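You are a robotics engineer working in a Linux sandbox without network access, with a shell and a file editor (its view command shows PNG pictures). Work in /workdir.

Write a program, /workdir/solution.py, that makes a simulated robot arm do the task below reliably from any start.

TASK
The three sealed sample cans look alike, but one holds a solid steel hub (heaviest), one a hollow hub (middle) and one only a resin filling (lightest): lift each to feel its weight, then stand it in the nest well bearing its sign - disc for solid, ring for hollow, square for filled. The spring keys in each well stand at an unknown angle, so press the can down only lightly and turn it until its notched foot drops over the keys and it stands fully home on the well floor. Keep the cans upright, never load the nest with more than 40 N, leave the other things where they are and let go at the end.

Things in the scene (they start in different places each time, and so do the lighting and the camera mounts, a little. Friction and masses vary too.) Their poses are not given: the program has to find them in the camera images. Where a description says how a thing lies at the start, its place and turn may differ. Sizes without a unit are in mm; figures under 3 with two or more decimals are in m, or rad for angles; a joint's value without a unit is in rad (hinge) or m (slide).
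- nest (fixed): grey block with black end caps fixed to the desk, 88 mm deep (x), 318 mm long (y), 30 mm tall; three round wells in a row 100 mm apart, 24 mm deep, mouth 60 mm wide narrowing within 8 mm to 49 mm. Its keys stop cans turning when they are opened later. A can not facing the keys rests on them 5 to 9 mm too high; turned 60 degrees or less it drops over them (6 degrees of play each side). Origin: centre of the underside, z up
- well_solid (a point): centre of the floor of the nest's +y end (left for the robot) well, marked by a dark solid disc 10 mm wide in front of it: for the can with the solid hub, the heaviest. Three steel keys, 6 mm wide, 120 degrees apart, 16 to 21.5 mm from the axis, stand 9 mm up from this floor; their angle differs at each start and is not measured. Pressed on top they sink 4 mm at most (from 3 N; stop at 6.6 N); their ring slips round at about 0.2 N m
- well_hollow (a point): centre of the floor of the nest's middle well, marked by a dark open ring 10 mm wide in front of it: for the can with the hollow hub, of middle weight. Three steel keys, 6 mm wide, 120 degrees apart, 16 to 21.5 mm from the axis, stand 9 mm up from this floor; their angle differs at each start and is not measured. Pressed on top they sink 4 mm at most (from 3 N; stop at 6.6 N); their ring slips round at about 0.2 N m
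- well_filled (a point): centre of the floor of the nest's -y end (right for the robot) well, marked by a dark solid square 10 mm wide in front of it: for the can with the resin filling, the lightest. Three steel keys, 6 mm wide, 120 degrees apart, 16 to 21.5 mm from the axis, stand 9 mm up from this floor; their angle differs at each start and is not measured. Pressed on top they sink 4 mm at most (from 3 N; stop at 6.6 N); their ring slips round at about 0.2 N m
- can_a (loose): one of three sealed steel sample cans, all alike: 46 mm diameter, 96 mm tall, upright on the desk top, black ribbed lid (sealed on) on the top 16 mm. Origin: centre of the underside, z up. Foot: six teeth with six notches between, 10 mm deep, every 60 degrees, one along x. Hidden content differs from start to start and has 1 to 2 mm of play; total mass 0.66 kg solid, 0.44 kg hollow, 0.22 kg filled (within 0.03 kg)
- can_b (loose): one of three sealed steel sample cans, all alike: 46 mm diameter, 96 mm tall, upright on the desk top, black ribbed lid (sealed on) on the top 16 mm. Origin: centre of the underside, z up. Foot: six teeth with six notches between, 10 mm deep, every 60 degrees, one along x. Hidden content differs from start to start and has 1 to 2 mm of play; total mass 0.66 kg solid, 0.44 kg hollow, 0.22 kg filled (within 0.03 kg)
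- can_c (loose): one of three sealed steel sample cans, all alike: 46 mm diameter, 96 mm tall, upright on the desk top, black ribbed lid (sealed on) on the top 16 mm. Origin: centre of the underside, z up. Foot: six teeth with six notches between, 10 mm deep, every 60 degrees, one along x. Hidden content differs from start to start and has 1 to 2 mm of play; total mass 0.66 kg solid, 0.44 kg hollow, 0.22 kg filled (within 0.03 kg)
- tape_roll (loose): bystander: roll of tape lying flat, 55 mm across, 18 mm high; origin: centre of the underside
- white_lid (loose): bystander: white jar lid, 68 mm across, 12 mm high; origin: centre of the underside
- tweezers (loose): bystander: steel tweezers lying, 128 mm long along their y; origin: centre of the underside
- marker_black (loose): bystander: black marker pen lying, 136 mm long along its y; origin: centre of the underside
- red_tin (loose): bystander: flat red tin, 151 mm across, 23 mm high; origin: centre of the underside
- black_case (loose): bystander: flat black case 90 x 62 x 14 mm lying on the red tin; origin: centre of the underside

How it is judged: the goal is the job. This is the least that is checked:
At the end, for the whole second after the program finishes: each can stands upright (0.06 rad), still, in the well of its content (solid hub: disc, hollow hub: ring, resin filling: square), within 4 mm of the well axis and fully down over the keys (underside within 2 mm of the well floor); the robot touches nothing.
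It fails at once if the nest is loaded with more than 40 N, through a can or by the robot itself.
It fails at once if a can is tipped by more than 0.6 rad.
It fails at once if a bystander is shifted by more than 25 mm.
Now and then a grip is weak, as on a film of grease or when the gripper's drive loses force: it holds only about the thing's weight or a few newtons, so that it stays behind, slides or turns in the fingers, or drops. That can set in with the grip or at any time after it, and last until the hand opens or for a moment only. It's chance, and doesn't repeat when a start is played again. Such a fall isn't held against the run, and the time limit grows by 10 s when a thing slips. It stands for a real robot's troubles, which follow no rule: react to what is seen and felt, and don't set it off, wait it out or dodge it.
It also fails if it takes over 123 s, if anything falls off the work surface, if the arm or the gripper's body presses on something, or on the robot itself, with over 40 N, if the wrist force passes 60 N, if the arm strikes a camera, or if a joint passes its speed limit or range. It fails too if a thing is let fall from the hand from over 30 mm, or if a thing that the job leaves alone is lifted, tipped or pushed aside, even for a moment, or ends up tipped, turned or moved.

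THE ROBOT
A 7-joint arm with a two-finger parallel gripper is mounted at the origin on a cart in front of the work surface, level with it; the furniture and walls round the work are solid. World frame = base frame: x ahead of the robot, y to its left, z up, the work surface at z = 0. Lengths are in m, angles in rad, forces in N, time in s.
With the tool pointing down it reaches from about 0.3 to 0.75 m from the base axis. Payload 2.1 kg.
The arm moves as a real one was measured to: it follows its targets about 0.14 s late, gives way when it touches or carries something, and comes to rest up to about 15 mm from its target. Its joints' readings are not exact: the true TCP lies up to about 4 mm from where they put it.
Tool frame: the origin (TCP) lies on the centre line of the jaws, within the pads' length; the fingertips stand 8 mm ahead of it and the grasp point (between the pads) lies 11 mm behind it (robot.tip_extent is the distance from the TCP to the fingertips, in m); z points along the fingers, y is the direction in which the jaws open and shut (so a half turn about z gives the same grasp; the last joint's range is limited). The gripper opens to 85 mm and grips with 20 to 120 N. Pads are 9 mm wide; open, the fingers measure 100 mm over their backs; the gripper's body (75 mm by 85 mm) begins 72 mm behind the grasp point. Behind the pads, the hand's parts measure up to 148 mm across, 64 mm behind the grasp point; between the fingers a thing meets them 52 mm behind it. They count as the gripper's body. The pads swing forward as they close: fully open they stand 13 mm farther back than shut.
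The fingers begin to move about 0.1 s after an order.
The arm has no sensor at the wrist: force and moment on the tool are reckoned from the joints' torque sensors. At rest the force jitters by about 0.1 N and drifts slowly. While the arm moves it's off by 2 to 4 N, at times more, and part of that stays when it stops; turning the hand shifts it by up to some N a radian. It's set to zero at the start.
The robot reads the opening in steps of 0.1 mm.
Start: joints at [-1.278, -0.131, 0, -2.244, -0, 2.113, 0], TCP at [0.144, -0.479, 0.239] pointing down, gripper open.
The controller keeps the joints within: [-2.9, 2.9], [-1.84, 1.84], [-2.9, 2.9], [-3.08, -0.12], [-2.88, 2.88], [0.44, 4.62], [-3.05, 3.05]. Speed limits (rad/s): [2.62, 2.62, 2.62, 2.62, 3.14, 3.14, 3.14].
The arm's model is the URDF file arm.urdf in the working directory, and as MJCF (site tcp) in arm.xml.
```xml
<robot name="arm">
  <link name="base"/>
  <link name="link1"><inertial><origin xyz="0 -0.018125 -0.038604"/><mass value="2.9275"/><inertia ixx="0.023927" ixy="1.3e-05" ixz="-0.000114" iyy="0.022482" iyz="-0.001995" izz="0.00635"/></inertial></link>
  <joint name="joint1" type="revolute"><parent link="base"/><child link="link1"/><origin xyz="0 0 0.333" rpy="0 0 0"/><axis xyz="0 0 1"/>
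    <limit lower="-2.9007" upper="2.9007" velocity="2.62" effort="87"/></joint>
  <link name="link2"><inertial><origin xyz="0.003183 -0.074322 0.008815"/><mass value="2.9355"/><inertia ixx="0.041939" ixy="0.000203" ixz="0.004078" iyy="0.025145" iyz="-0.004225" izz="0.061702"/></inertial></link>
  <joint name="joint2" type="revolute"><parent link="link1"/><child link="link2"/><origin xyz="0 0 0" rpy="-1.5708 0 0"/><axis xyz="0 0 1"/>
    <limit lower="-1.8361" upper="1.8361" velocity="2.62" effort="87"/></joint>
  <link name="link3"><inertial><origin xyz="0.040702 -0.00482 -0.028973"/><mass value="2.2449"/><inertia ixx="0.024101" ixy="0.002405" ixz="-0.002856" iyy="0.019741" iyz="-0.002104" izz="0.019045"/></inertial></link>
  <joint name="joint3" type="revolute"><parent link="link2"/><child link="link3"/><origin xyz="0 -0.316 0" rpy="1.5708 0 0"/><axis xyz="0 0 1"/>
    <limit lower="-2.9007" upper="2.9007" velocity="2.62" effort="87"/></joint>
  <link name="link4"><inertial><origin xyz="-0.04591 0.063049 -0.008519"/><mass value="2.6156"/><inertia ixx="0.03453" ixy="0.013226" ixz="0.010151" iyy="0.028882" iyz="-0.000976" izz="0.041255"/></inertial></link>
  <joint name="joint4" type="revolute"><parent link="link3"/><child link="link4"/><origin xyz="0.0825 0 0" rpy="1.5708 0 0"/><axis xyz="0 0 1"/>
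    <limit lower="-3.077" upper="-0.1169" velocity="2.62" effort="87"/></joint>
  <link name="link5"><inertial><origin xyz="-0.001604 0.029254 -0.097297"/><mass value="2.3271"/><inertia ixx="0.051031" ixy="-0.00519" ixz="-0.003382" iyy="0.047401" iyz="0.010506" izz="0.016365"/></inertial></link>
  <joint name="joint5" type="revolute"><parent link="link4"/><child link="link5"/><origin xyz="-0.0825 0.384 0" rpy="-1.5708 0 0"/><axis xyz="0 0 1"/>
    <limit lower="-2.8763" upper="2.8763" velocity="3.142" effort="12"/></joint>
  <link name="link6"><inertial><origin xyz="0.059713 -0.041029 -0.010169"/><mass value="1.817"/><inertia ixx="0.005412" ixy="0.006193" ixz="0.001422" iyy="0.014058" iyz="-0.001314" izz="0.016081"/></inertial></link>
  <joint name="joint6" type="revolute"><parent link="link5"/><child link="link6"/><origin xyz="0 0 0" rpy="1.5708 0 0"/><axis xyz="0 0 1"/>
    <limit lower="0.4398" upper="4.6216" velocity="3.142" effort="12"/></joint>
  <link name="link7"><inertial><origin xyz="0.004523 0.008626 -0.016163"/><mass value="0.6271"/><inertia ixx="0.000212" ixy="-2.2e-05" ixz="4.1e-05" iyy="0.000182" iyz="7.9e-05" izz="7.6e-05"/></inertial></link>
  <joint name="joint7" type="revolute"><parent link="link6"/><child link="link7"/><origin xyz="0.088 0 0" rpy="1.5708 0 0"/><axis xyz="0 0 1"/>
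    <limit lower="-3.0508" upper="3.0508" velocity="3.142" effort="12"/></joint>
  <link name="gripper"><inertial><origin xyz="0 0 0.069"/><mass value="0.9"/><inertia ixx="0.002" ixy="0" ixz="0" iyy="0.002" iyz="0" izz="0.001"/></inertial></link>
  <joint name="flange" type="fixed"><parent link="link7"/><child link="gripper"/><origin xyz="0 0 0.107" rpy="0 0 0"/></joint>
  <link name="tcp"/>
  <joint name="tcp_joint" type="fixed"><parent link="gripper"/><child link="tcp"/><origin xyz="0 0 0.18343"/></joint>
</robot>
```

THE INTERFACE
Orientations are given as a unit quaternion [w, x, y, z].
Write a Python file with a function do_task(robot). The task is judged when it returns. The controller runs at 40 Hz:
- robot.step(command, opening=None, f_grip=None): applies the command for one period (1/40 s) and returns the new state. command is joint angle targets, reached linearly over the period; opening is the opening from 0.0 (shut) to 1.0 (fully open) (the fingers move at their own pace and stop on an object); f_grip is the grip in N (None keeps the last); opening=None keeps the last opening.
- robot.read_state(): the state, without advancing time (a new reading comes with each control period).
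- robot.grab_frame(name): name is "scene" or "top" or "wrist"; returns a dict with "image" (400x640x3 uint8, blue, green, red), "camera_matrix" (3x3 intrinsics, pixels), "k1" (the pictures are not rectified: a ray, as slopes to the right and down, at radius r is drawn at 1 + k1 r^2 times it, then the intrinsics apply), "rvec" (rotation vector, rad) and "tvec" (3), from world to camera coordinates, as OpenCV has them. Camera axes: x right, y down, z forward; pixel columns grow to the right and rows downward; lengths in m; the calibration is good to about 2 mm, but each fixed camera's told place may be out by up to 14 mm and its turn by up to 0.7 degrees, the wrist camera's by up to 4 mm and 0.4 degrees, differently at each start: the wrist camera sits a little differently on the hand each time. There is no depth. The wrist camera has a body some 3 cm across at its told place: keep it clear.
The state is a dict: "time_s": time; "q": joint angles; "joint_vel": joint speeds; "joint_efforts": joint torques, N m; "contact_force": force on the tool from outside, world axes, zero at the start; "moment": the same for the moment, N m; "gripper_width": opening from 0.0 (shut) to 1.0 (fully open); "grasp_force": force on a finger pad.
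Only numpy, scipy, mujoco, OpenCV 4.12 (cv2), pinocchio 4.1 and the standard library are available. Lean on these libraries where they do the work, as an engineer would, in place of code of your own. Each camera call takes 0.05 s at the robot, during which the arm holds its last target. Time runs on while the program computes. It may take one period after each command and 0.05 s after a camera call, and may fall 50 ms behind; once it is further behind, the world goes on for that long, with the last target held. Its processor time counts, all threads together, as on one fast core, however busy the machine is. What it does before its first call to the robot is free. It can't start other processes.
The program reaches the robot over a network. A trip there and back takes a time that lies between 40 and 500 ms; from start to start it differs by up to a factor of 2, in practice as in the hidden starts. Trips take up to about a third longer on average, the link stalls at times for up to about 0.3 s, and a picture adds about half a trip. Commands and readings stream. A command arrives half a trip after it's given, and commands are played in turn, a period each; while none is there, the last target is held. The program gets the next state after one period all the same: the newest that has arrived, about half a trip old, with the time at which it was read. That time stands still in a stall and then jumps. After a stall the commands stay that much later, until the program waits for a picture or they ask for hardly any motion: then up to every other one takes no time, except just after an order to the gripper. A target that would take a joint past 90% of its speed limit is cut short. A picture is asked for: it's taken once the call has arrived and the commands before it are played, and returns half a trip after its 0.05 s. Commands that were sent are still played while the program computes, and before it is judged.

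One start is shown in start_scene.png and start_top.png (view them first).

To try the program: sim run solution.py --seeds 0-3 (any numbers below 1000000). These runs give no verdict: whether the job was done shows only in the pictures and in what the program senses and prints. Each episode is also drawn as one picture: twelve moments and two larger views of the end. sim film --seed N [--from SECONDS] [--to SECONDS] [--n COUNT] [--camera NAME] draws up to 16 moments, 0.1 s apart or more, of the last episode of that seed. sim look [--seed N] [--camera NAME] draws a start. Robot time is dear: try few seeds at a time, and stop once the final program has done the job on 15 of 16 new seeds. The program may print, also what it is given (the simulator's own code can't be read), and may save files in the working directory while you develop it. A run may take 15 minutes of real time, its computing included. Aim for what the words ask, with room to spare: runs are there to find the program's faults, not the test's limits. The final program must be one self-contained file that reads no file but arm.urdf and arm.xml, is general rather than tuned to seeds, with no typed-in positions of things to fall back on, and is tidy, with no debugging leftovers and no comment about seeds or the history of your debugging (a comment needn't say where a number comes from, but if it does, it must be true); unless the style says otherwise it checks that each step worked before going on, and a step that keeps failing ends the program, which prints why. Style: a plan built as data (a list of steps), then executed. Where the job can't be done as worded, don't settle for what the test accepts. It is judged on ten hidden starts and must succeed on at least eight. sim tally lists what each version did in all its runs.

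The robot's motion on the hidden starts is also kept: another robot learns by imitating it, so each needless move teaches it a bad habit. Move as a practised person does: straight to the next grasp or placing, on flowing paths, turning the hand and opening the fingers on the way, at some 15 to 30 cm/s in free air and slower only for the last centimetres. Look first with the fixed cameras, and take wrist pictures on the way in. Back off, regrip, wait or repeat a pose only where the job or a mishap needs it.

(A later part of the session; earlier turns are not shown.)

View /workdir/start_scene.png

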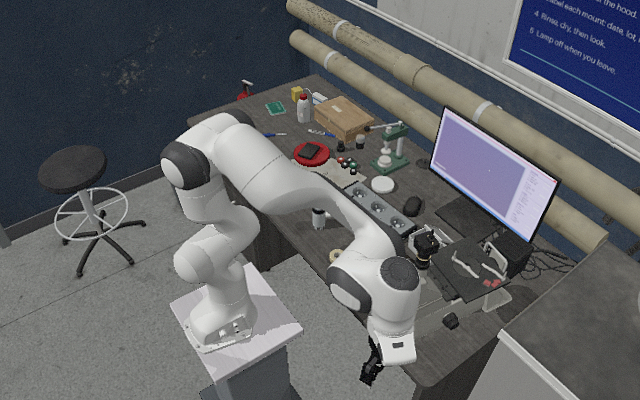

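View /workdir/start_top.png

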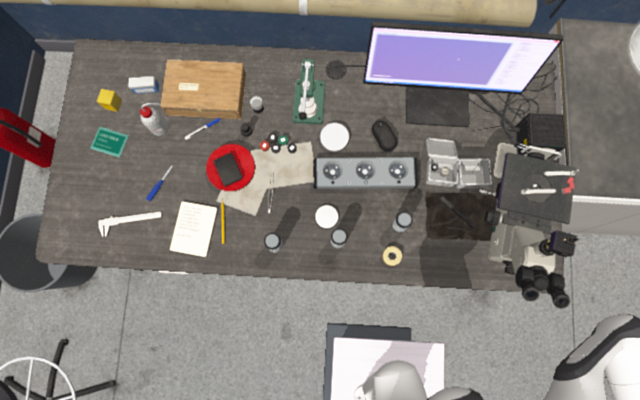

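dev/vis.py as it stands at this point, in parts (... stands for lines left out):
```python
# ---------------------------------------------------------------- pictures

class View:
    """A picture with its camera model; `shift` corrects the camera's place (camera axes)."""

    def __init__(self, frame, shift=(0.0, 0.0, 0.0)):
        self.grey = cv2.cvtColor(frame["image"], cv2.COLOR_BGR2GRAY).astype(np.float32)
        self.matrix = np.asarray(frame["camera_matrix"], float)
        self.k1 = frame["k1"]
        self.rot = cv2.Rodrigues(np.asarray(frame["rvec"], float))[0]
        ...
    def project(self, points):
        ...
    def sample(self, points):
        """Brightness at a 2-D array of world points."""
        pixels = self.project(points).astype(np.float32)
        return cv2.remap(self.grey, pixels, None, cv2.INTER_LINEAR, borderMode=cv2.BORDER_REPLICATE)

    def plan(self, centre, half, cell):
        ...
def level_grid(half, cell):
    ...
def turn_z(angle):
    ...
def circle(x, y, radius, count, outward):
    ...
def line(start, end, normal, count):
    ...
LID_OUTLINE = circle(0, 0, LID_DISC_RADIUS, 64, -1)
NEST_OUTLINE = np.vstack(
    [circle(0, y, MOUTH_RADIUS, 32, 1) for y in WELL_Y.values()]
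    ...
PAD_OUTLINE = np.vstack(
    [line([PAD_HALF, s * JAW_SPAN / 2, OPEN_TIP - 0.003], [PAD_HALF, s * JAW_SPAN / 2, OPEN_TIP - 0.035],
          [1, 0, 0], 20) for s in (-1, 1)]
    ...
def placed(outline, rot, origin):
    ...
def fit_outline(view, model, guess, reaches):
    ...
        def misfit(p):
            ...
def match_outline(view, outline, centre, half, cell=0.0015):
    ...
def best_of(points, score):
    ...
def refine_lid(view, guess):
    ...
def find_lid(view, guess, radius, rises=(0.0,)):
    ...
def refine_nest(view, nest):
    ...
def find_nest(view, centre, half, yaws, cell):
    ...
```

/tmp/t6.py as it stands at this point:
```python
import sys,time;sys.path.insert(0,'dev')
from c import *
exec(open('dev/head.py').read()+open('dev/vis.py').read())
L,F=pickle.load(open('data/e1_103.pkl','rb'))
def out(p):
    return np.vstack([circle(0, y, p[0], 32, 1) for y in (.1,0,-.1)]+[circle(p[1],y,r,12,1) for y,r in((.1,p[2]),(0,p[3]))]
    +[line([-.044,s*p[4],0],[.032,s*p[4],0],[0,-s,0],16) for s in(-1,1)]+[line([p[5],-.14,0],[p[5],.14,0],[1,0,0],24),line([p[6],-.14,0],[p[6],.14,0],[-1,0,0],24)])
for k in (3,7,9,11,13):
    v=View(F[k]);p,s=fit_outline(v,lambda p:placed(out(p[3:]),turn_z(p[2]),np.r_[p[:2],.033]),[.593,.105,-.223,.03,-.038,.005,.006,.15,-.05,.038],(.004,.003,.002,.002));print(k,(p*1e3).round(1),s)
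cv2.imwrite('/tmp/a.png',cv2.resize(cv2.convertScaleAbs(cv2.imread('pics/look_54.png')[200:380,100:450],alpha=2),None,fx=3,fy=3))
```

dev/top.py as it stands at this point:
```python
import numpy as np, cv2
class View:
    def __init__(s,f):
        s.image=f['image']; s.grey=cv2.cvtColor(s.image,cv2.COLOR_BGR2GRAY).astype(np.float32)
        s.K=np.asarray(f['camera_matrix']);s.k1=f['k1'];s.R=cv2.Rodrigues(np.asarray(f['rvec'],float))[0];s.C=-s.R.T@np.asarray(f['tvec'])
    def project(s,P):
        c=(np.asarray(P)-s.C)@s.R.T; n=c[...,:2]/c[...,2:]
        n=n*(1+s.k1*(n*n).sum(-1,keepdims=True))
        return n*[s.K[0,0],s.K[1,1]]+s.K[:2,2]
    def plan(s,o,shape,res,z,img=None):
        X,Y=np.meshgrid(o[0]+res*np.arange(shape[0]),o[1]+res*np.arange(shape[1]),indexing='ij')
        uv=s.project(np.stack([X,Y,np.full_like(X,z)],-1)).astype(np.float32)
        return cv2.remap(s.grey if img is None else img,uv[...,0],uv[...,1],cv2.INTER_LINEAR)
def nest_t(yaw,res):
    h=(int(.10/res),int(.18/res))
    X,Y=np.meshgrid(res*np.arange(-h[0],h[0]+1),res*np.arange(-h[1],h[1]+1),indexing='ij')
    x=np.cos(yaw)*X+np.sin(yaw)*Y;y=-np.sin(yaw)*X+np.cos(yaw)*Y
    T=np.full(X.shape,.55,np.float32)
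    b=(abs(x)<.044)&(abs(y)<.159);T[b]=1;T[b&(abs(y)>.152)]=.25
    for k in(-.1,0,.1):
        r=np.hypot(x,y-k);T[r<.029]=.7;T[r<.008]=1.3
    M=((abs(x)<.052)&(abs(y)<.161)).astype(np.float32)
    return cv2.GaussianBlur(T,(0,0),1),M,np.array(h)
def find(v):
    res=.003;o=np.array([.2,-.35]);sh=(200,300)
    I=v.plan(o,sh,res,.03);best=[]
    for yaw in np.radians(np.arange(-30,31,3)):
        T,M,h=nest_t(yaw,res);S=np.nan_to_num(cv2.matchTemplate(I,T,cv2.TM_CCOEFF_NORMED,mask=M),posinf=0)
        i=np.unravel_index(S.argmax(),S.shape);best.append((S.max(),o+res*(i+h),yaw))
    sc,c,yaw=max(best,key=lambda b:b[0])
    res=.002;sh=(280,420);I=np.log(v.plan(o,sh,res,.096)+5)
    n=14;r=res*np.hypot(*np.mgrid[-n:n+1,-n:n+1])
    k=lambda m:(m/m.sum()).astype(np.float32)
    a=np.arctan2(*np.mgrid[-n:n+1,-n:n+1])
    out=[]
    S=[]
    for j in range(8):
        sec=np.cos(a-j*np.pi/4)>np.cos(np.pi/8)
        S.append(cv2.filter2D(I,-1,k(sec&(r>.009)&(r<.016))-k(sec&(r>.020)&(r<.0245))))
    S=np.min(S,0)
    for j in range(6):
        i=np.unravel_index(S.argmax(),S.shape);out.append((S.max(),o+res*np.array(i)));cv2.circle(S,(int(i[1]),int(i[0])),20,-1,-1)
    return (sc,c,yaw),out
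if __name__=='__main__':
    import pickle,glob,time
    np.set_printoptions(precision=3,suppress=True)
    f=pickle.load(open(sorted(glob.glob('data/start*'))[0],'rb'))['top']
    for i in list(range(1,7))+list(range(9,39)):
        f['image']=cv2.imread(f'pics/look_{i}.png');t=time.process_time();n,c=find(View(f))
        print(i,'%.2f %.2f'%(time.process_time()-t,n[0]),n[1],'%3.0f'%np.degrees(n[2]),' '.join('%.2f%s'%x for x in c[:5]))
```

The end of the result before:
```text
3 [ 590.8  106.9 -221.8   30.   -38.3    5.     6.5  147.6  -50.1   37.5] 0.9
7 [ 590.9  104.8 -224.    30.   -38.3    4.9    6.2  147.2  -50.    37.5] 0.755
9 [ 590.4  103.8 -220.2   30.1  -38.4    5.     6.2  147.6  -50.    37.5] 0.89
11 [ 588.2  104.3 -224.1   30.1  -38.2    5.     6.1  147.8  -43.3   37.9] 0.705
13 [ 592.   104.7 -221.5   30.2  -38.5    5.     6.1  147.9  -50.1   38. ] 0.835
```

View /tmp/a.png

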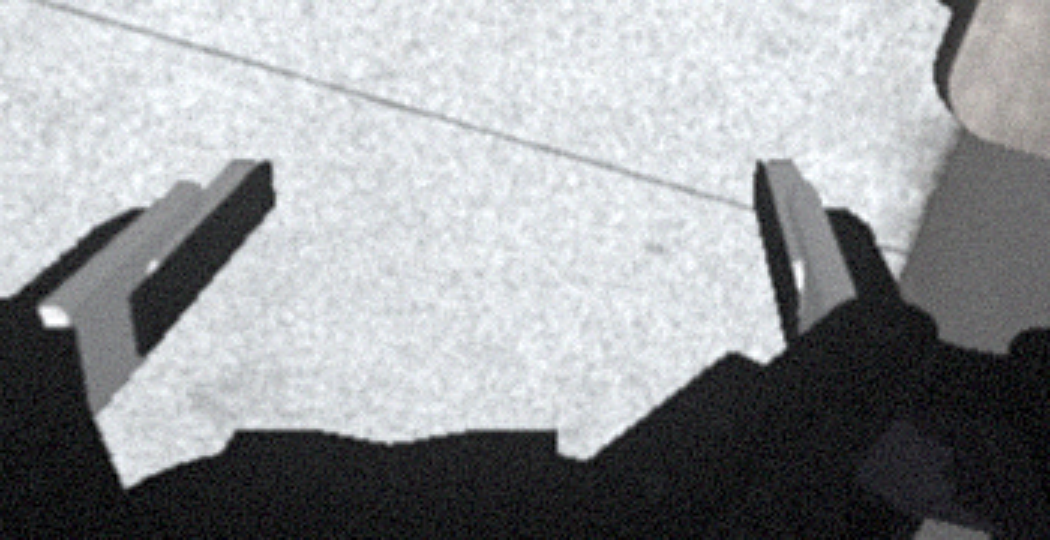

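```bash
cd /workdir; cat > solution.py <<'E'
"""Weigh three sample cans and seat each in the nest well that bears its sign.

The top camera finds the nest and the cans, and the job is then laid out as a list of steps.
The wrist camera sharpens each place on the way in. Every step checks its own result; after a
mishap the remaining steps for that can are replaced by a remedy.

A pose is (x, y, z, yaw) of the TCP, with the tool pointing down. Units are m, rad, N and s.
"""
from collections import namedtuple
from dataclasses import dataclass

import cv2
import mujoco
import numpy as np
from scipy.ndimage import convolve1d, gaussian_filter1d
from scipy.optimize import least_squares
from scipy.spatial.transform import Rotation

# Cans
CAN_RADIUS = 0.023
CAN_HEIGHT = 0.096
LID_DISC_RADIUS = 0.0185        # the grey disc within the lid's black rim
WEIGHTS = {"solid": 0.66 * 9.81, "hollow": 0.44 * 9.81, "filled": 0.22 * 9.81}
WEIGHT_TOLERANCE = 0.8

# Nest, in a frame at the centre of the middle well's mouth
NEST_HEIGHT = 0.030
WELL_FLOOR = 0.006              # above the desk
WELL_Y = {"solid": 0.1, "hollow": 0.0, "filled": -0.1}
MOUTH_RADIUS = 0.030
SIGN_X = -0.0383
SIGN_RADIUS = {"solid": 0.005, "hollow": 0.006, "filled": 0.0055}
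NEST_FRONT, NEST_BACK, CAP_Y = -0.050, 0.038, 0.148

# Hand
JAW_SPAN = 0.085
PAD_EDGE, PAD_END = 0.0038, -0.008  # tool x and z of the open pads' outline
READY_OPENING = 0.85
GRIP_FORCE = 60.0
GRIP_DEPTH = 0.037              # of the TCP below a can's top
FINGER_REACH = 0.055            # of the open fingers from the tool's axis, with a margin

# Arm: springs at the joints and at the flange, and dry friction in the joints
PERIOD = 1 / 40
JOINT_SPRINGS = np.diag([40.0, 30, 50, 25, 35, 25, 10])
FLANGE_SPRINGS = np.diag([400.0, 400, 400, 15, 15, 15])
FRICTION = np.array([1.0, 0.85, 0.0, 0.7, 0.0, 0.36, 0.39])
UNMODELLED_LOAD = 1.5
MOVING_JOINTS = [0, 1, 3, 4, 5, 6]

# Motion
FREE_SPEED, CARRY_SPEED, NEAR_SPEED, FINE_SPEED = 0.28, 0.18, 0.12, 0.035
YAW_SPEED, KEY_SPEED = 0.9, 0.4
SWING = np.array([0.12, -0.15, 0.50])   # draws the first move in and up, clear of the furniture
SURVEY_HEIGHT, TRAVEL_HEIGHT = 0.28, 0.16
HOVER = 0.040                   # of the TCP above a can's top
CARRY_CLEARANCE = 0.050         # of a carried can's foot above the desk
PRESS_DEPTH = 0.004             # aiming this far below the well floor presses with a few newtons
KEY_SWEEP = np.radians(75)
HOME_TOLERANCE = 0.003          # a can that rests on the keys stands at least 5 mm too high
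FORCE_LIMIT = 12.0

MIN_CONTRAST = 30.0             # relative change of brightness per metre that counts as an edge
MAX_MISHAPS = 4                 # per can
UP = np.array([0.0, 0.0, 1.0])


class Failure(Exception):
    """A step did not work. `remedy` names the steps that put it right, if there are any."""

    def __init__(self, reason, remedy=()):
        super().__init__(reason)
        self.remedy = remedy


# ---------------------------------------------------------------- pictures

class View:
    """A picture with its camera model; `shift` corrects the camera's place (camera axes)."""

    def __init__(self, frame, shift=(0.0, 0.0, 0.0)):
        self.grey = cv2.cvtColor(frame["image"], cv2.COLOR_BGR2GRAY).astype(np.float32)
        self.matrix = np.asarray(frame["camera_matrix"], float)
        self.k1 = frame["k1"]
        self.rot = cv2.Rodrigues(np.asarray(frame["rvec"], float))[0]
        self.place = self.rot.T @ (np.asarray(shift) - np.asarray(frame["tvec"]))

    def project(self, points):
        local = (points - self.place) @ self.rot.T
        slope = local[..., :2] / np.maximum(local[..., 2:], 1e-3)
        slope = slope * (1 + self.k1 * np.minimum((slope ** 2).sum(-1, keepdims=True), 2.0))
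        return slope * np.diag(self.matrix)[:2] + self.matrix[:2, 2]

    def sample(self, points):
        """Brightness at a 2-D array of world points."""
        pixels = self.project(points).astype(np.float32)
        return cv2.remap(self.grey, pixels, None, cv2.INTER_LINEAR, borderMode=cv2.BORDER_REPLICATE)


def unit(vectors):
    return vectors / np.linalg.norm(vectors, axis=-1, keepdims=True)


def turn_z(angle):
    return Rotation.from_rotvec(angle * UP).as_matrix()


# An outline holds, for each of its points: place, direction to the brighter side, tangent.

def circle(x, y, radius, count, bright_outside):
    angle = np.linspace(0, 2 * np.pi, count, endpoint=False)
    ray = np.c_[np.cos(angle), np.sin(angle), np.zeros(count)]
    return np.stack([[x, y, 0] + radius * ray, ray if bright_outside else -ray, np.cross(UP, ray)], 1)


def line(start, end, brighter, count):
    tangent = unit(np.subtract(end, start))
    return np.array([[point, brighter, tangent] for point in np.linspace(start, end, count)])


def placed(outline, origin, rot=np.eye(3)):
    outline = outline @ rot.T
    outline[:, 0] += origin
    return outline


LID_OUTLINE = circle(0, 0, LID_DISC_RADIUS, 64, False)
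NEST_OUTLINE = np.vstack(
    [circle(0, y, MOUTH_RADIUS, 32, True) for y in WELL_Y.values()]
    + [circle(SIGN_X, y, SIGN_RADIUS[content], 12, True) for content, y in WELL_Y.items()]
    + [line([-0.044, s * CAP_Y, 0], [0.032, s * CAP_Y, 0], [0, -s, 0], 16) for s in (-1, 1)]
    + [line([x, -0.14, 0], [x, 0.14, 0], [-np.sign(x), 0, 0], 24) for x in (NEST_FRONT, NEST_BACK)])
PAD_OUTLINE = np.vstack(
    [line([PAD_EDGE, y, PAD_END - 0.003], [PAD_EDGE, y, PAD_END - 0.033], [0, -np.sign(y), 0], 20)
     for y in (-JAW_SPAN / 2, JAW_SPAN / 2)]
    + [line([-0.002, y, PAD_END], [0.002, y, PAD_END], [0, -np.sign(y), 0], 8)
       for y in (-JAW_SPAN / 2, JAW_SPAN / 2)])


def find_edges(view, outline, reach):
    """The sharpest edge within `reach` of each outline point, and which of them are real."""
    points, brighter = outline[:, 0], outline[:, 1]
    along, spacing = np.linspace(-reach, reach, 25, retstep=True)
    profile = view.sample(points[:, None] + along[:, None] * brighter[:, None])
    rise = gaussian_filter1d(profile, 0.0005 / spacing, order=1, mode="nearest")
    rows, peak = np.arange(len(rise)), rise[:, 1:-1].argmax(1) + 1
    before, top, after = (rise[rows, peak + k] for k in (-1, 0, 1))
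    real = (top > np.maximum(before, after)) & (top / spacing > MIN_CONTRAST * (profile[rows, peak] + 10))
    offset = along[peak] + spacing * (before - after) / (2 * np.minimum(before - 2 * top + after, -1e-6))
    return points + offset[:, None] * brighter, real


def fit_outline(view, model, guess, reaches):
    """Fit the outline model(params) to the picture's edges, searching ever more narrowly.

    Returns the parameters and the share of the outline that lies on an edge.
    """
    params, share = np.array(guess, float), 0.0
    for reach in reaches:
        outline = model(params)
        edges, real = find_edges(view, outline, reach)
        if real.sum() < 12:
            return params, 0.0
        pixels = view.project(edges[real])
        tangent = unit(view.project(edges[real] + 0.001 * outline[real, 2]) - pixels)
        across = tangent[:, ::-1] * [1, -1]

        def misfit(p):
            return ((view.project(model(p)[real, 0]) - pixels) * across).sum(1)

        fit = least_squares(misfit, params, loss="soft_l1" if reach == reaches[0] else "cauchy",
                            f_scale=0.5, x_scale=0.001, max_nfev=15)
        params, share = fit.x, (np.abs(fit.fun) < 0.8).sum() / len(real)
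    return params, share


def match_outline(view, outline, centre, half, cell):
    """Places within `half` of `centre`, and how well a level outline follows the edges there."""
    size = np.ceil(np.abs(outline[:, 0, :2]).max(0) / cell).astype(int)
    nx, ny = np.ceil(np.divide(half, cell)).astype(int) + size
    points = centre + cell * np.moveaxis(np.mgrid[-nx:nx + 1, -ny:ny + 1, 0:1][..., 0], 0, -1)
    slope = np.dstack(np.gradient(cv2.GaussianBlur(np.log(view.sample(points) + 10), (0, 0), 0.8)))
    slope /= np.linalg.norm(slope, axis=2, keepdims=True) + 0.03
    template = np.zeros((*(2 * size + 1), 2), np.float32)
    cells = np.round(outline[:, 0, :2] / cell).astype(int) + size
    np.add.at(template, tuple(cells.T), outline[:, 1, :2])
    score = cv2.matchTemplate(slope, template, cv2.TM_CCORR) / len(outline)
    return points[size[0]:-size[0], size[1]:-size[1]].reshape(-1, 3), score.ravel()


def find_lid(view, guess, radius, rises=(0.0,), others=()):
    """Centre of a can's top within `radius` of `guess`, raised by one of `rises`; or None.

    Its distance is judged from its size. Places near the lids `others` are left out.
    """
    matches = [match_outline(view, LID_OUTLINE, guess + rise * UP, (radius, radius), 0.0015) for rise in rises]
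    points, score = (np.concatenate(part) for part in zip(*matches))
    for other in others:
        sight = unit(other - view.place)
        score[np.linalg.norm(np.cross(points - other, sight), axis=1) < CAN_RADIUS] = -1
    lid, share = fit_outline(view, lambda p: placed(LID_OUTLINE, p), points[score.argmax()], (0.004, 0.002, 0.002))
    return lid if share > 0.6 else None


def match_nest(view, centre, half, yaws, cell):
    """Rough nest pose (middle well's mouth, and yaw), and how well it matches."""
    best, pose = -1.0, None
    for yaw in yaws:
        points, score = match_outline(view, placed(NEST_OUTLINE, 0, turn_z(yaw)), centre, half, cell)
        if score.max() > best:
            best, pose = score.max(), np.r_[points[score.argmax()], yaw]
    return pose, best


def refine_nest(view, nest):
    """The nest pose fitted to a wrist picture, or None if too little of the nest shows."""
    pose, share = fit_outline(view, lambda p: placed(NEST_OUTLINE, p[:3], turn_z(p[3])), nest, (0.005, 0.003, 0.002))
    return pose if share > 0.4 else None


def find_things(view):
    """The nest's pose and the three cans' tops, searched for within the arm's reach."""
    middle, half = np.array([0.5, 0.15, 0.0]), (0.22, 0.38)
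    nest, match = match_nest(view, middle + NEST_HEIGHT * UP, half, np.radians(np.arange(-30, 31, 2)), 0.003)
    if match < 0.4:
        raise Failure("the top camera does not show the nest")
    points, disc = match_outline(view, LID_OUTLINE, middle + CAN_HEIGHT * UP, half, 0.002)
    lids = []
    for _ in WEIGHTS:
        if disc.max() < 0.55:
            raise Failure(f"the top camera shows only {len(lids)} cans")
        lids.append(points[disc.argmax()])
        disc[np.linalg.norm(points - lids[-1], axis=1) < 2 * CAN_RADIUS] = -1
    return nest, lids


# ---------------------------------------------------------------- the arm

class Arm:
    """Moves the soft arm along smooth paths, allowing for its friction and its load."""

    def __init__(self, robot):
        self.robot = robot
        self.model = mujoco.MjModel.from_xml_path("arm.xml")
        self.data = mujoco.MjData(self.model)
        self.state = robot.read_state()
        self.joints = np.array(self.state["q"])
        self.command = self.joints.copy()
        place, rot = self.tool()
        self.pose = np.r_[place, np.arctan2(rot[1, 0], rot[0, 0])]
        self.trim = np.zeros(3)         # added to the pose so that the arm really gets there
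        self.sliding = np.zeros(7)      # the way each joint last moved, from -1 to 1
        self.load = 0.0                 # the weight in the hand
        self.allowance = 0.0            # the weight allowed for in the command
        self.opening = 1.0

    def tool(self, joints=None):
        """Place and turn of the TCP, by default as the joints read now."""
        self.data.qpos[:] = self.state["q"] if joints is None else joints
        mujoco.mj_forward(self.model, self.data)
        return self.data.site_xpos[0].copy(), self.data.site_xmat[0].reshape(3, 3).copy()

    def jacobians(self):
        """Jacobians of the TCP and of the flange, for the joints last given to tool()."""
        tcp, flange = np.zeros((2, 6, 7))
        mujoco.mj_jacSite(self.model, self.data, tcp[:3], tcp[3:], 0)
        mujoco.mj_jacBody(self.model, self.data, flange[:3], flange[3:], self.model.body("gripper").id)
        return tcp, flange

    @staticmethod
    def stiffness(flange):
        return JOINT_SPRINGS + flange.T @ FLANGE_SPRINGS @ flange

    @property
    def width(self):
        return self.state["gripper_width"] * JAW_SPAN

    @property
    def force(self):
        return np.array(self.state["contact_force"])

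    def step(self, pose):
        """Command one control period."""
        self.pose = np.array(pose, float)
        wanted = turn_z(self.pose[3]) @ np.diag([1.0, -1.0, -1.0])
        joints = self.joints.copy()
        for _ in range(3):
            place, rot = self.tool(joints)
            tcp, flange = self.jacobians()
            error = np.r_[self.pose[:3] + self.trim - place, Rotation.from_matrix(wanted @ rot.T).as_rotvec()]
            joints[MOVING_JOINTS] += np.linalg.solve(tcp[:, MOVING_JOINTS], error)
        self.sliding = np.clip(self.sliding + np.clip((joints - self.joints) / 0.001, -0.4, 0.4), -1, 1)
        self.allowance += np.clip(self.load + UNMODELLED_LOAD - self.allowance, -0.3, 0.3)
        torque = FRICTION * self.sliding + tcp[2] * self.allowance
        self.joints = joints
        self.command = joints + np.linalg.solve(self.stiffness(flange), torque)
        self.state = self.robot.step(self.command, self.opening, GRIP_FORCE)

    def hold(self, seconds, until=lambda: False):
        """Stay put for `seconds`, or until the condition is met; says whether it was."""
        for _ in range(round(seconds / PERIOD)):
            self.step(self.pose)
            if until():
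                return True
        return False

    def move(self, legs, yaw=None, blend=0.5, guard=lambda: False):
        """Pass through the legs (place, speed) in one flow, turning to `yaw` on the way.

        Stops short and returns False if the guard trips.
        """
        places = np.array([self.pose[:3]] + [place for place, _ in legs])
        spans = np.linalg.norm(np.diff(places, axis=0), axis=1) / [speed for _, speed in legs]
        times = np.r_[0, np.cumsum(spans + 1e-4)]
        turn = 0.0 if yaw is None else yaw - self.pose[3]
        times *= max(1.0, abs(turn) / YAW_SPEED / times[-1])
        window = np.hanning(2 * round(blend / PERIOD / 2) + 3)[1:-1]
        margin = len(window) // 2 * PERIOD
        ticks = np.arange(-margin, times[-1] + margin + PERIOD, PERIOD)
        knots = np.c_[places, self.pose[3] + turn * times / times[-1]]
        path = np.column_stack([np.interp(ticks, times, column) for column in knots.T])
        for pose in convolve1d(path, window / window.sum(), axis=0, mode="nearest"):
            self.step(pose)
            if guard():
                self.halt()
                return False
        return True

    def halt(self):
        """Draw the target back to where the hand is, so that it stops pushing."""
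        self.move([(self.tool()[0], FREE_SPEED)], blend=0.15)
        self.hold(0.3)

    def retrim(self):
        """Take the hand's resting place as its pose, so that the next move makes up the miss."""
        miss = np.clip(self.pose[:3] - self.tool()[0], -0.01 - self.trim, 0.01 - self.trim)
        self.trim += miss
        self.pose[:3] -= miss

    def force_guard(self):
        """A guard that trips when the force on the tool has changed by more than the limit."""
        before = self.force
        return lambda: np.linalg.norm(self.force - before) > FORCE_LIMIT

    def felt_weight(self):
        """The downward force on the resting hand.

        The torque readings, less gravity and the reported force, leave what friction holds.
        What the arm's springs pull beyond that is due to the load.
        """
        self.tool()
        tcp, flange = self.jacobians()
        wrench = np.r_[self.state["contact_force"], self.state["moment"]]
        friction = self.state["joint_efforts"] - self.data.qfrc_bias + flange.T @ wrench
        spring = self.stiffness(flange) @ (self.command - self.state["q"])
        return np.linalg.lstsq(tcp[:3].T, spring - friction, rcond=None)[0][2]

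    def weigh(self, periods=6):
        readings = []
        for _ in range(periods):
            self.step(self.pose)
            readings.append(self.felt_weight())
        return float(np.median(readings))


class WristCamera:
    """The wrist camera, its mounting corrected by where it sees the open pads."""

    def __init__(self, arm):
        self.arm = arm
        view = View(arm.robot.grab_frame("wrist"))
        place, rot = arm.tool()
        offset, share = fit_outline(view, lambda p: placed(PAD_OUTLINE, place + rot @ p, rot),
                                    np.zeros(3), (0.009, 0.004, 0.002))
        trusted = share > 0.6 and np.linalg.norm(offset) < 0.009
        self.shift = -view.rot @ rot @ offset if trusted else np.zeros(3)

    def look(self):
        self.arm.hold(0.15)
        view = View(self.arm.robot.grab_frame("wrist"), self.shift)
        self.arm.state = self.arm.robot.read_state()
        return view


# ---------------------------------------------------------------- paths

def curve(start, pull, end, count=24):
    """Points after `start` on a parabola to `end`, drawn towards `pull`."""
    u = np.linspace(0, 1, count + 1)[1:, None]
    return (1 - u) ** 2 * start + 2 * u * (1 - u) * pull + u ** 2 * end


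def gap(points, lids):
    """Least level distance from the points to the axes of the cans with these lids."""
    return min(np.linalg.norm((points - lid)[:, :2], axis=1).min() for lid in lids)


def low_route(start, end, lids):
    """The shortest gentle curve that keeps a held can clear of the others, or None."""
    needed = min(2 * CAN_RADIUS + 0.030, gap(np.array([start, end]), lids) - 0.002)
    side = np.cross(UP, end - start)
    side /= np.linalg.norm(side) + 1e-9
    routes = [curve(start, start + share * (end - start) + bulge * side, end)
              for share in np.linspace(0, 1, 5) for bulge in np.linspace(-0.16, 0.16, 17)]
    clear = [route for route in routes if gap(route, lids) >= needed]
    return min(clear, default=None,
               key=lambda route: np.linalg.norm(np.diff(route, axis=0, prepend=[start]), axis=1).sum())


def grasp_yaw(lid, others, present):
    """The yaw nearest the present one at which the open fingers keep clear of the other cans."""
    def cost(yaw):
        fingers = lid + np.outer([-1, -0.7, 0.7, 1], FINGER_REACH * turn_z(yaw)[:, 1])
        crowding = max(0.0, CAN_RADIUS + 0.022 - gap(fingers, others))
        return abs(yaw - np.clip(present, -0.6, 0.6)) + 200 * crowding

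    return min(np.r_[present, np.linspace(-1.6, 1.6, 65)], key=cost)


# ---------------------------------------------------------------- the steps

@dataclass(eq=False)
class Can:
    name: str
    lid: np.ndarray                 # centre of its top, where last seen
    desk_lid: float = None          # height of its top as seen when it stood on the desk
    in_hand: np.ndarray = None      # centre of its top, seen from the TCP, in tool axes
    content: str = None
    seated: bool = False
    mishaps: int = 0


Step = namedtuple("Step", "action can")

INSERT = ("carry", "lower", "turn", "release")
PICK_AND_PLACE = ("approach", "grasp", "lift_and_weigh") + INSERT
START_OVER = ("let_go",) + PICK_AND_PLACE
FIND_AGAIN = ("let_go", "search") + PICK_AND_PLACE
REGRIP = ("grasp", "lower", "turn", "release")


class Job:
    """What is known of the scene, and the actions that the plan's steps name."""

    def __init__(self, robot):
        self.arm = Arm(robot)
        self.nest, lids = find_things(View(robot.grab_frame("top")))
        self.camera = WristCamera(self.arm)
        lids.sort(key=lambda lid: np.linalg.norm(lid - self.arm.pose[:3]))
        self.cans = [Can(f"can {number}", lid) for number, lid in enumerate(lids, 1)]

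    def others(self, can):
        return [other.lid for other in self.cans if other is not can]

    def well(self, can):
        """Where the top of `can` is when it stands home in its well."""
        mouth = self.nest[:3] + WELL_Y[can.content] * turn_z(self.nest[3])[:, 1]
        return np.r_[mouth[:2], can.desk_lid + WELL_FLOOR]

    def tcp_for(self, can, lid):
        """Where the TCP must be for the held can's top to be at `lid`."""
        return lid - turn_z(self.arm.pose[3]) @ (can.in_hand * [1, -1, -1])

    def above_home(self, can):
        """How far the held can is above its home, by the arm's joints."""
        return self.arm.tool()[0][2] - self.tcp_for(can, self.well(can))[2]

    def holding(self):
        return abs(self.arm.width - 2 * CAN_RADIUS) < 0.004

    def see_held(self, can, view):
        """Measure where the can sits in the hand; returns how far it has slid, or None if it is gone."""
        place, rot = self.arm.tool()
        lid = find_lid(view, place + rot @ can.in_hand, 0.008, np.arange(0.006, -0.05, -0.006))
        if lid is None or not self.holding():
            return None
        before, can.lid, can.in_hand = can.in_hand, lid, rot.T @ (lid - place)
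        return can.in_hand[2] - before[2]

    def open_hand(self):
        self.arm.opening, self.arm.load = READY_OPENING, 0.0
        if not self.arm.hold(3.0, until=lambda: self.arm.width > 2 * CAN_RADIUS + 0.012):
            raise Failure("the hand does not open")

    def rise(self):
        """The leg that takes the fingers straight up and clear of the cans."""
        return np.r_[self.arm.pose[:2], max(self.arm.pose[2], TRAVEL_HEIGHT)], CARRY_SPEED

    def survey(self, can):
        """Swing over to the first can and, on the way down, measure the scene with the wrist camera."""
        arm = self.arm
        spot = np.array([max(can.lid[0], self.nest[0] - 0.15), can.lid[1], SURVEY_HEIGHT])
        arm.opening = READY_OPENING
        yaw = np.clip(grasp_yaw(can.lid, self.others(can), 0.0), -0.5, 0.5)
        arm.move([(point, FREE_SPEED) for point in curve(arm.pose[:3], SWING, spot)], yaw, blend=0.8)
        view = self.camera.look()
        rough, _ = match_nest(view, self.nest[:3], (0.045, 0.045), self.nest[3] + np.array([-0.03, 0, 0.03]), 0.002)
        nest = refine_nest(view, rough)
        if nest is None:
            raise Failure("the wrist camera does not show the nest", ("survey",) + PICK_AND_PLACE)
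        top_error = (nest - self.nest)[:3] * [1, 1, 0]
        self.nest = nest
        for each in self.cans:
            lid = find_lid(view, each.lid + top_error, 0.015)
            each.lid = each.lid + top_error if lid is None else lid

    def approach(self, can):
        """Go to just above the can and measure exactly where it stands."""
        arm = self.arm
        hover = can.lid + HOVER * UP
        legs = [(hover, CARRY_SPEED)]
        if arm.pose[2] < TRAVEL_HEIGHT and np.linalg.norm((hover - arm.pose[:3])[:2]) > 0.01:
            top = self.rise()[0]
            legs = [self.rise()] + [(point, FREE_SPEED) for point in curve(top, np.r_[hover[:2], top[2]], hover)]
        if not arm.move(legs, grasp_yaw(can.lid, self.others(can), arm.pose[3]), guard=arm.force_guard()):
            raise Failure("the hand met something on its way", START_OVER)
        lid = find_lid(self.camera.look(), can.lid, 0.025, others=self.others(can))
        if lid is None:
            raise Failure("it is not where it was last seen", FIND_AGAIN)
        can.lid = lid
        if can.desk_lid is None:
            can.desk_lid = lid[2]

    def grasp(self, can):
        arm = self.arm
        arm.retrim()
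        grip = can.lid - GRIP_DEPTH * UP
        legs = [(grip, NEAR_SPEED)]
        if arm.pose[2] > can.lid[2] + 0.02:
            legs.insert(0, (can.lid + 0.02 * UP, NEAR_SPEED))
        if not arm.move(legs, guard=arm.force_guard()):
            raise Failure("the fingers came down on something", START_OVER)
        arm.opening = 0.0
        arm.hold(2.5, until=lambda: arm.state["grasp_force"] > 0.5 * GRIP_FORCE)
        if not self.holding():
            raise Failure(f"the fingers closed to {arm.width * 1000:.0f} mm", START_OVER)
        place, rot = arm.tool()
        can.in_hand = rot.T @ (can.lid - place) * [1, 0, 1]

    def lift_and_weigh(self, can):
        """Lift the can to carrying height, see that it came along and feel what it holds."""
        arm = self.arm
        stood, place = can.lid, arm.pose[:3].copy()
        arm.load = WEIGHTS[can.content or "hollow"]
        arm.move([(place + max(can.desk_lid + CARRY_CLEARANCE - stood[2], 0.02) * UP, NEAR_SPEED)], blend=0.4)
        slid = self.see_held(can, self.camera.look())
        weight = arm.weigh()
        if slid is None or weight < min(WEIGHTS.values()) - WEIGHT_TOLERANCE:
            can.lid = stood
            raise Failure("it stayed behind", START_OVER)
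        content = min(WEIGHTS, key=lambda name: abs(WEIGHTS[name] - weight))
        taken = any(other.seated and other.content == content for other in self.cans)
        if slid > 0.005 or taken or abs(WEIGHTS[content] - weight) > WEIGHT_TOLERANCE:
            can.lid = stood
            raise Failure(f"it slid {slid * 1000:.0f} mm and feels like {weight:.1f} N", ("put_down",) + START_OVER)
        can.content, arm.load = content, weight
        print(f"{can.name} weighs {weight / 9.81:.2f} kg: {content}")

    def carry(self, can):
        """Take the can to above its well: low, round the other cans, or else over them."""
        arm = self.arm
        over = self.tcp_for(can, self.well(can) + (CARRY_CLEARANCE - WELL_FLOOR) * UP)
        start = np.r_[arm.pose[:2], max(arm.pose[2], over[2])]
        route = low_route(start, over, self.others(can))
        if route is None:
            high = over[2] + CAN_HEIGHT + 0.03 - CARRY_CLEARANCE
            route = [np.r_[start[:2], high], np.r_[over[:2], high], over]
        pushed = arm.force_guard()
        arrived = arm.move([(point, CARRY_SPEED) for point in [start, *route]], np.clip(arm.pose[3], -0.8, 0.8),
                           guard=lambda: pushed() or not self.holding())
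        view = self.camera.look()
        slid = self.see_held(can, view)
        if slid is None or ((slid > 0.003 or not arrived) and arm.weigh() < 0.5 * WEIGHTS[can.content]):
            raise Failure("it slipped from the fingers", FIND_AGAIN)
        if not arrived:
            raise Failure("it met something on its way", INSERT)
        nest = refine_nest(view, self.nest)
        if nest is not None:
            self.nest = nest
        arm.retrim()

    def lower(self, can):
        """Lower the can into its well until it presses lightly on the keys."""
        arm = self.arm
        home = self.tcp_for(can, self.well(can))
        legs = [(home - PRESS_DEPTH * UP, FINE_SPEED)]
        if self.above_home(can) > NEST_HEIGHT:
            legs.insert(0, (home + NEST_HEIGHT * UP, 2 * FINE_SPEED))
        arm.load = WEIGHTS[can.content]
        arm.move(legs, blend=0.3, guard=arm.force_guard())
        arm.hold(0.35)
        if self.above_home(can) > 0.013:
            raise Failure("it does not enter its well", INSERT)

    def turn(self, can):
        """Turn the can until its foot drops over the keys."""
        arm = self.arm
        start, way = arm.pose[3], -1.0 if arm.pose[3] > 0 else 1.0
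        rest, speed = self.above_home(can), 0.0
        dropped = rest < HOME_TOLERANCE
        while speed > 0 or not dropped:
            speed = np.clip(speed + KEY_SPEED / 4 * (-1 if dropped else 1), 0, KEY_SPEED)
            arm.step(arm.pose + [0, 0, 0, way * speed * PERIOD])
            dropped |= self.above_home(can) < max(HOME_TOLERANCE, rest - 0.002)
            dropped |= abs(arm.pose[3] - start) > KEY_SWEEP
        arm.hold(0.6, until=lambda: self.above_home(can) < HOME_TOLERANCE / 2)

    def release(self, can):
        """Let go, and see that the can stands home."""
        self.open_hand()
        home = self.well(can)
        lid = find_lid(self.camera.look(), home, 0.012, (0.0, 0.008))
        if lid is None or np.linalg.norm((lid - home)[:2]) > 0.008:
            raise Failure("it is not in its well", FIND_AGAIN)
        can.lid = lid
        if lid[2] - home[2] > HOME_TOLERANCE:
            raise Failure(f"it stands {(lid[2] - home[2]) * 1000:.0f} mm too high", REGRIP)
        can.seated = True
        print(f"{can.name} stands home in the {can.content} well")

    def withdraw(self, _):
        self.arm.move([self.rise()])
        self.arm.hold(0.2)

    def put_down(self, can):
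        """Stand the held can back where it was lifted from."""
        self.arm.move([(self.tcp_for(can, can.lid) - 0.002 * UP, 2 * FINE_SPEED)], guard=self.arm.force_guard())
        self.arm.hold(0.3)

    def let_go(self, can):
        self.open_hand()
        if self.arm.pose[2] < can.lid[2] + HOVER:
            self.arm.move([(np.r_[self.arm.pose[:2], can.lid[2] + HOVER], NEAR_SPEED)])

    def search(self, can):
        """Look from higher up for a can that has got away."""
        arm = self.arm
        arm.move([(np.r_[arm.pose[:2], SURVEY_HEIGHT], CARRY_SPEED)])
        lid = find_lid(self.camera.look(), np.r_[arm.pose[:2], CAN_HEIGHT], 0.15, (0.0, 0.015, 0.03), self.others(can))
        if lid is None:
            raise Failure("it is nowhere to be seen standing")
        can.lid = lid


def make_plan(cans):
    return ([Step("survey", cans[0])]
            + [Step(action, can) for can in cans for action in PICK_AND_PLACE]
            + [Step("withdraw", None)])


def execute(job, plan):
    while plan:
        action, can = plan.pop(0)
        try:
            getattr(job, action)(can)
        except Failure as failure:
            can.mishaps += 1
            if not failure.remedy or can.mishaps > MAX_MISHAPS:
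                raise Failure(f"{action} failed for {can.name}: {failure}") from failure
            print(f"{action}, {can.name}: {failure}; trying again")
            plan = [Step(name, can) for name in failure.remedy] + [step for step in plan if step.can is not can]


def do_task(robot):
    try:
        job = Job(robot)
        execute(job, make_plan(job.cans))
        print("Done: all three cans stand home.")
    except Failure as failure:
        print(f"Stopped: {failure}")
E
cat > dev/wrap.py <<'E'

# ---- development logging
import pickle as _pk, time as _tm
_L=[];_F=[];_T=['init'];_inner=do_task;_J=[]
def _w(name):
    f=getattr(Job,name)
    def g(self,can):
        _T[0]=name;_J[:]=[self]
        try: return f(self,can)
        finally:
            r=lambda x:None if x is None else (np.asarray(x)*1e3).round(1)
            if can is not None:
                a=self.arm;s=f'  [{a.state["time_s"]:.1f}] {name} err{r(a.tool()[0]-a.pose[:3])} yaw{a.pose[3]:.2f}'
                if name in('approach','release','search'):s+=f' lid{r(can.lid)} trim{r(a.trim)}'
                if name in('grasp','lift_and_weigh','carry'):s+=f' inhand{r(can.in_hand)} w{a.width*1e3:.1f}'
                if name in('survey','carry'):s+=f' nest{r(self.nest)}'
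                if name in('lower','turn'):s+=f' above{r(self.above_home(can))} F{a.felt_weight()-WEIGHTS[can.content]:.1f}'
                if name=='release':s+=f' off{r(can.lid-self.well(can))}'
                if name=='survey':s+=f' shift{r(self.camera.shift)}'
                print(s)
    setattr(Job,name,g)
for _n in 'survey approach grasp lift_and_weigh carry lower turn release withdraw put_down let_go search'.split():_w(_n)
class _R:
    def __init__(s,r):s.r=r
    def read_state(s):return s.r.read_state()
    def step(s,c,o=None,f=None):
        st=s.r.step(c,o,f);a=_J[0].arm
        _L.append(dict(st,x=a.pose.copy(),qd=a.joints.copy(),b=c-a.joints,tag=_T[0],op=o,sl=a.sliding.copy()));return st
    def grab_frame(s,n):
        f=s.r.grab_frame(n);_F.append(dict(f,s=s.r.read_state(),name=n,tag=_T[0],i=len(_L)));return f
def do_task(robot):
    try:_inner(_R(robot))
    finally:
        n='data/r_%d.pkl'%(_tm.time_ns()//1000%10**10);_pk.dump((_L,_F),open(n,'wb'));print(n)
E
cat > /tmp/t7.py <<'E'
import sys,time,pickle;sys.path.insert(0,'.')
from solution import *
np.set_printoptions(precision=3,suppress=True)
L,F=pickle.load(open('data/e1_103.pkl','rb'));f=dict(F[0])
for i in list(range(1,7))+list(range(9,39)):
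    f['image']=cv2.imread(f'pics/look_{i}.png');v=View(f);t=time.process_time()
    middle, half = np.array([0.5, 0.15, 0.0]), (0.22, 0.38)
    nest, match = match_nest(v, middle + NEST_HEIGHT * UP, half, np.radians(np.arange(-30, 31, 2)), 0.003)
    points, disc = match_outline(v, LID_OUTLINE, middle + CAN_HEIGHT * UP, half, 0.002);s=''
    for k in range(5):
        p=points[disc.argmax()];s+=' %.2f%s'%(disc.max(),p[:2]);disc[np.linalg.norm(points - p, axis=1) < 2 * CAN_RADIUS] = -1
    print(i,'%.2f %.2f'%(time.process_time()-t,match),nest[[0,1,3]],s)
class R:
    def read_state(s):return F[1]['s']
    def grab_frame(s,n):return dict(F[1],image=cv2.imread(f'pics/look_{i}.png'))
o=[]
for i in range(39,63):o.append(WristCamera(Arm(R())).shift*1e3)
print(np.array(o).T.round(1),np.mean(o,0))
E
python /tmp/t7.py
```

```text
1 0.31 0.72 [ 0.599  0.102 -0.209]  0.88[0.49 0.23] 0.87[0.464 0.01 ] 0.87[0.468 0.084] 0.58[ 0.626 -0.104] 0.53[ 0.524 -0.008]
2 0.31 0.72 [0.617 0.198 0.209]  0.88[0.452 0.058] 0.88[0.444 0.308] 0.88[0.516 0.012] 0.62[ 0.66  -0.078] 0.60[0.594 0.07 ]
3 0.30 0.74 [ 0.647  0.12  -0.14 ]  0.88[ 0.486 -0.032] 0.88[0.49  0.132] 0.87[0.526 0.332] 0.61[0.616 0.25 ] 0.57[ 0.568 -0.046]
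4 0.29 0.75 [0.635 0.165 0.035]  0.88[0.48  0.364] 0.88[ 0.492 -0.016] 0.88[0.514 0.14 ] 0.60[0.59  0.042] 0.59[0.578 0.292]
5 0.32 0.76 [ 0.623  0.123 -0.105]  0.89[0.388 0.414] 0.88[0.464 0.196] 0.88[0.462 0.018] 0.60[0.588 0.258] 0.60[ 0.636 -0.076]
6 0.28 0.74 [ 0.605  0.147 -0.07 ]  0.89[0.408 0.184] 0.89[0.39  0.394] 0.88[ 0.444 -0.01 ] 0.62[0.564 0.276] 0.62[0.548 0.034]
9 0.31 0.77 [ 0.647  0.168 -0.07 ]  0.87[0.454 0.382] 0.87[0.458 0.126] 0.87[ 0.49  -0.028] 0.60[0.604 0.296] 0.58[0.586 0.05 ]
10 0.30 0.76 [ 0.656  0.15  -0.105]  0.87[0.55  0.162] 0.87[0.512 0.364] 0.87[0.528 0.016] 0.61[ 0.652 -0.07 ] 0.58[0.592 0.028]
11 0.32 0.78 [0.593 0.231 0.209]  0.89[0.38  0.332] 0.89[ 0.486 -0.052] 0.89[0.434 0.12 ] 0.62[ 0.656 -0.07 ] 0.60[0.518 0.346]
12 0.29 0.78 [0.65  0.102 0.035]  0.89[ 0.426 -0.062] 0.89[0.53 0.29] 0.89[0.444 0.082] 0.64[ 0.604 -0.014] 0.62[0.594 0.228]
13 0.32 0.72 [ 0.602  0.171 -0.14 ]  0.87[ 0.478 -0.006] 0.87[0.462 0.344] 0.87[0.448 0.202] 0.58[ 0.644 -0.062] 0.57[0.538 0.054]
14 0.29 0.73 [ 0.611  0.105 -0.209]  0.88[0.462 0.316] 0.87[0.456 0.186] 0.86[ 0.468 -0.016] 0.61[0.59  0.238] 0.57[ 0.61  -0.126]
15 0.34 0.69 [ 0.593  0.225 -0.175]  0.88[0.398 0.316] 0.87[0.448 0.126] 0.87[0.476 0.014] 0.60[ 0.624 -0.08 ] 0.59[0.526 0.108]
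16 0.28 0.74 [ 0.662  0.132 -0.105]  0.87[0.528 0.03 ] 0.86[0.554 0.204] 0.86[0.49 0.37] 0.57[ 0.662 -0.098] 0.57[0.598 0.014]
17 0.34 0.70 [0.593 0.159 0.175]  0.88[0.43  0.364] 0.88[0.466 0.148] 0.87[0.422 0.02 ] 0.60[0.566 0.034] 0.58[0.526 0.28 ]
18 0.30 0.76 [ 0.599  0.201 -0.244]  0.87[0.412 0.342] 0.87[0.42  0.128] 0.86[ 0.5   -0.014] 0.58[0.52  0.088] 0.58[ 0.62  -0.102]
19 0.35 0.76 [ 0.617  0.18  -0.07 ]  0.89[0.456 0.342] 0.89[0.47  0.144] 0.88[ 0.456 -0.048] 0.62[0.56  0.062] 0.59[ 0.642 -0.092]
20 0.30 0.76 [ 0.656  0.138 -0.035]  0.87[0.414 0.354] 0.87[0.53  0.094] 0.86[ 0.446 -0.066] 0.61[0.598 0.02 ] 0.60[ 0.656 -0.094]
21 0.34 0.73 [ 0.608  0.117 -0.244]  0.89[0.416 0.156] 0.88[0.46  0.016] 0.82[0.518 0.408] 0.59[0.53  0.012] 0.58[ 0.618 -0.1  ]
22 0.30 0.71 [ 0.587  0.159 -0.175]  0.88[0.448 0.008] 0.88[0.45  0.156] 0.86[0.472 0.34 ] 0.60[ 0.632 -0.08 ] 0.59[0.518 0.046]
23 0.33 0.62 [0.584 0.144 0.035]  0.86[0.474 0.298] 0.84[0.48  0.126] 0.83[ 0.45  -0.064] 0.59[ 0.644 -0.062] 0.56[0.542 0.024]
24 0.29 0.76 [ 0.584  0.138 -0.209]  0.87[0.452 0.028] 0.87[0.418 0.192] 0.86[0.44 0.36] 0.62[ 0.61  -0.074] 0.61[0.512 0.03 ]
25 0.32 0.74 [0.626 0.144 0.07 ]  0.88[0.444 0.166] 0.88[0.444 0.314] 0.87[0.434 0.006] 0.59[ 0.614 -0.09 ] 0.57[0.582 0.022]
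26 0.28 0.68 [ 0.623  0.189 -0.209]  0.88[0.45 0.35] 0.88[0.502 0.156] 0.88[ 0.442 -0.004] 0.65[ 0.63  -0.216] 0.60[0.55 0.08]
27 0.32 0.80 [0.647 0.159 0.   ]  0.89[0.454 0.318] 0.88[0.466 0.112] 0.87[ 0.454 -0.002] 0.62[0.596 0.038] 0.61[ 0.646 -0.104]
28 0.27 0.72 [ 0.584  0.159 -0.07 ]  0.87[0.464 0.012] 0.87[0.434 0.318] 0.86[0.446 0.116] 0.61[0.526 0.044] 0.59[0.544 0.286]
29 0.31 0.71 [0.623 0.156 0.035]  0.87[0.438 0.184] 0.87[0.448 0.402] 0.87[ 0.48 -0.02] 0.58[0.568 0.28 ] 0.57[ 0.618 -0.084]
30 0.29 0.76 [ 0.662  0.138 -0.105]  0.89[0.542 0.034] 0.89[0.514 0.2  ] 0.88[0.442 0.384] 0.63[ 0.638 -0.07 ] 0.63[0.596 0.024]
31 0.32 0.77 [ 0.641  0.168 -0.14 ]  0.89[ 0.506 -0.038] 0.89[0.54  0.156] 0.88[0.438 0.32 ] 0.63[0.574 0.054] 0.62[ 0.658 -0.062]
32 0.28 0.70 [ 0.551  0.186 -0.14 ]  0.88[0.424 0.12 ] 0.87[ 0.486 -0.02 ] 0.77[0.528 0.402] 0.60[ 0.612 -0.092] 0.59[0.52  0.314]
33 0.32 0.69 [0.611 0.156 0.   ]  0.88[ 0.474 -0.062] 0.87[0.468 0.316] 0.87[0.462 0.09 ] 0.68[ 0.638 -0.094] 0.59[ 0.658 -0.184]
34 0.28 0.76 [0.635 0.117 0.07 ]  0.88[0.514 0.32 ] 0.88[ 0.54  -0.032] 0.88[0.524 0.154] 0.63[ 0.592 -0.002] 0.61[ 0.66  -0.068]
35 0.31 0.75 [ 0.644  0.132 -0.07 ]  0.89[0.5   0.346] 0.89[0.512 0.114] 0.88[ 0.506 -0.024] 0.60[0.582 0.018] 0.60[ 0.632 -0.076]
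36 0.28 0.74 [ 0.602  0.132 -0.209]  0.88[0.456 0.156] 0.88[0.47  0.288] 0.86[ 0.464 -0.022] 0.68[ 0.58  -0.106] 0.58[0.528 0.02 ]
37 0.33 0.75 [0.635 0.141 0.105]  0.87[0.474 0.04 ] 0.87[0.442 0.37 ] 0.87[0.45  0.214] 0.60[ 0.66  -0.084] 0.60[0.596 0.016]
38 0.29 0.73 [0.626 0.114 0.175]  0.87[0.474 0.2  ] 0.87[ 0.438 -0.018] 0.87[0.54  0.334] 0.59[ 0.598 -0.006] 0.59[ 0.632 -0.086]
[[-2.3  1.6 -1.6 -1.1 -1.1 -1.9 -2.3 -0.1  0.4 -2.6  1.5 -2.2 -0.7 -3.
  -1.9  2.6 -0.4 -0.3 -1.5  1.  -1.2 -1.2 -1.6 -1.4]
 [-1.7 -1.  -1.6  0.6  2.2  4.2 -0.2  0.3 -0.   0.6 -1.  -1.7  1.4  0.4
  -1.   0.6 -1.7  2.7 -1.8  0.1  0.4  1.9 -0.3 -0.7]
 [ 0.3 -0.2 -2.1  1.1 -3.3 -1.7  2.4  0.3 -0.4  0.2 -2.9 -3.1  2.5  0.7
  -0.5  1.9  0.7  2.1  1.2 -0.8  0.8  0.3 -2.4  2.1]] [-0.885  0.106 -0.039]
```

```bash
cd /workdir; sed -i 's/disc.max() < 0.55/disc.max() < 0.65/' solution.py; cat > dev/go.sh <<'E'
cat solution.py dev/wrap.py > dev/logged.py; sim run dev/logged.py --seeds $1
E
sh dev/go.sh 0
```

```text
seed 0: ran (28.91 s, 0.38 s of it while the program computed)
  peaks (forces smoothed over 0.04 s; joint_speed as a share of its limit): {'wrist_N': 7.47, 'joint_speed': 0.38}
  printed:
      [4.6] survey err[ 3.5  0.9 -2.6] yaw0.50 nest[ 590.8  105.2   31.8 -225.6] shift[-2.3 -1.7  0.3]
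      [6.4] approach err[ 1.6  1.  -2.9] yaw0.60 lid[456.    9.4  98.1] trim[0. 0. 0.]
      [8.0] grasp err[-0.3  0.2  0.8] yaw0.60 inhand[  0.3   0.  -36.2] w44.1
    can 1 weighs 0.64 kg: solid
      [9.4] lift_and_weigh err[1.4 0.1 1.9] yaw0.60 inhand[  0.5   0.1 -36. ] w44.1
      [12.0] carry err[0. 0. 0.] yaw0.60 inhand[  0.5  -1.4 -36. ] w44.1 nest[ 591.   102.3   33.1 -219.9]
      [13.9] lower err[ 1.5 -0.1 10.2] yaw0.60 above6.2 F-9.1
      [17.0] turn err[0.8 1.1 8. ] yaw-0.36 above4.0 F-3.6
    can 1 stands home in the solid well
      [17.8] release err[ 1.  -0.6  3. ] yaw-0.36 lid[613.2 199.9 104.8] trim[-0.3 -2.   1.2] off[0.4 0.  0.6]
      [20.1] approach err[ 2.1 -2.8 -0.2] yaw-0.36 lid[458.7  84.2  98. ] trim[-0.3 -2.   1.2]
      [21.8] grasp err[-1.9  1.  -1.1] yaw-0.36 inhand[  2.1   0.  -38.1] w44.4
      [23.3] lift_and_weigh err[3.5 1.9 6.6] yaw-0.36 inhand[  2.1   0.  -38.1] w41.4
    lift_and_weigh, can 2: it stayed behind; trying again
      [24.5] let_go err[  1.5   1.5 -21. ] yaw-0.36
      [25.5] approach err[1.  1.4 1.1] yaw-0.36 lid[458.7  84.2  98. ] trim[-2.4  0.8  1.4]
    approach, can 2: it is not where it was last seen; trying again
      [25.6] let_go err[1.  1.5 1.1] yaw-0.36
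      [27.5] search err[-0.5  1.2  2.4] yaw-0.36 lid[458.7  84.2  98. ] trim[-2.4  0.8  1.4]
    Stopped: search failed for can 2: it is nowhere to be seen standing
    data/r_3689555174.pkl
seed 0 drawn, picture: /workdir/pics/film_5_0.png
1 run
```

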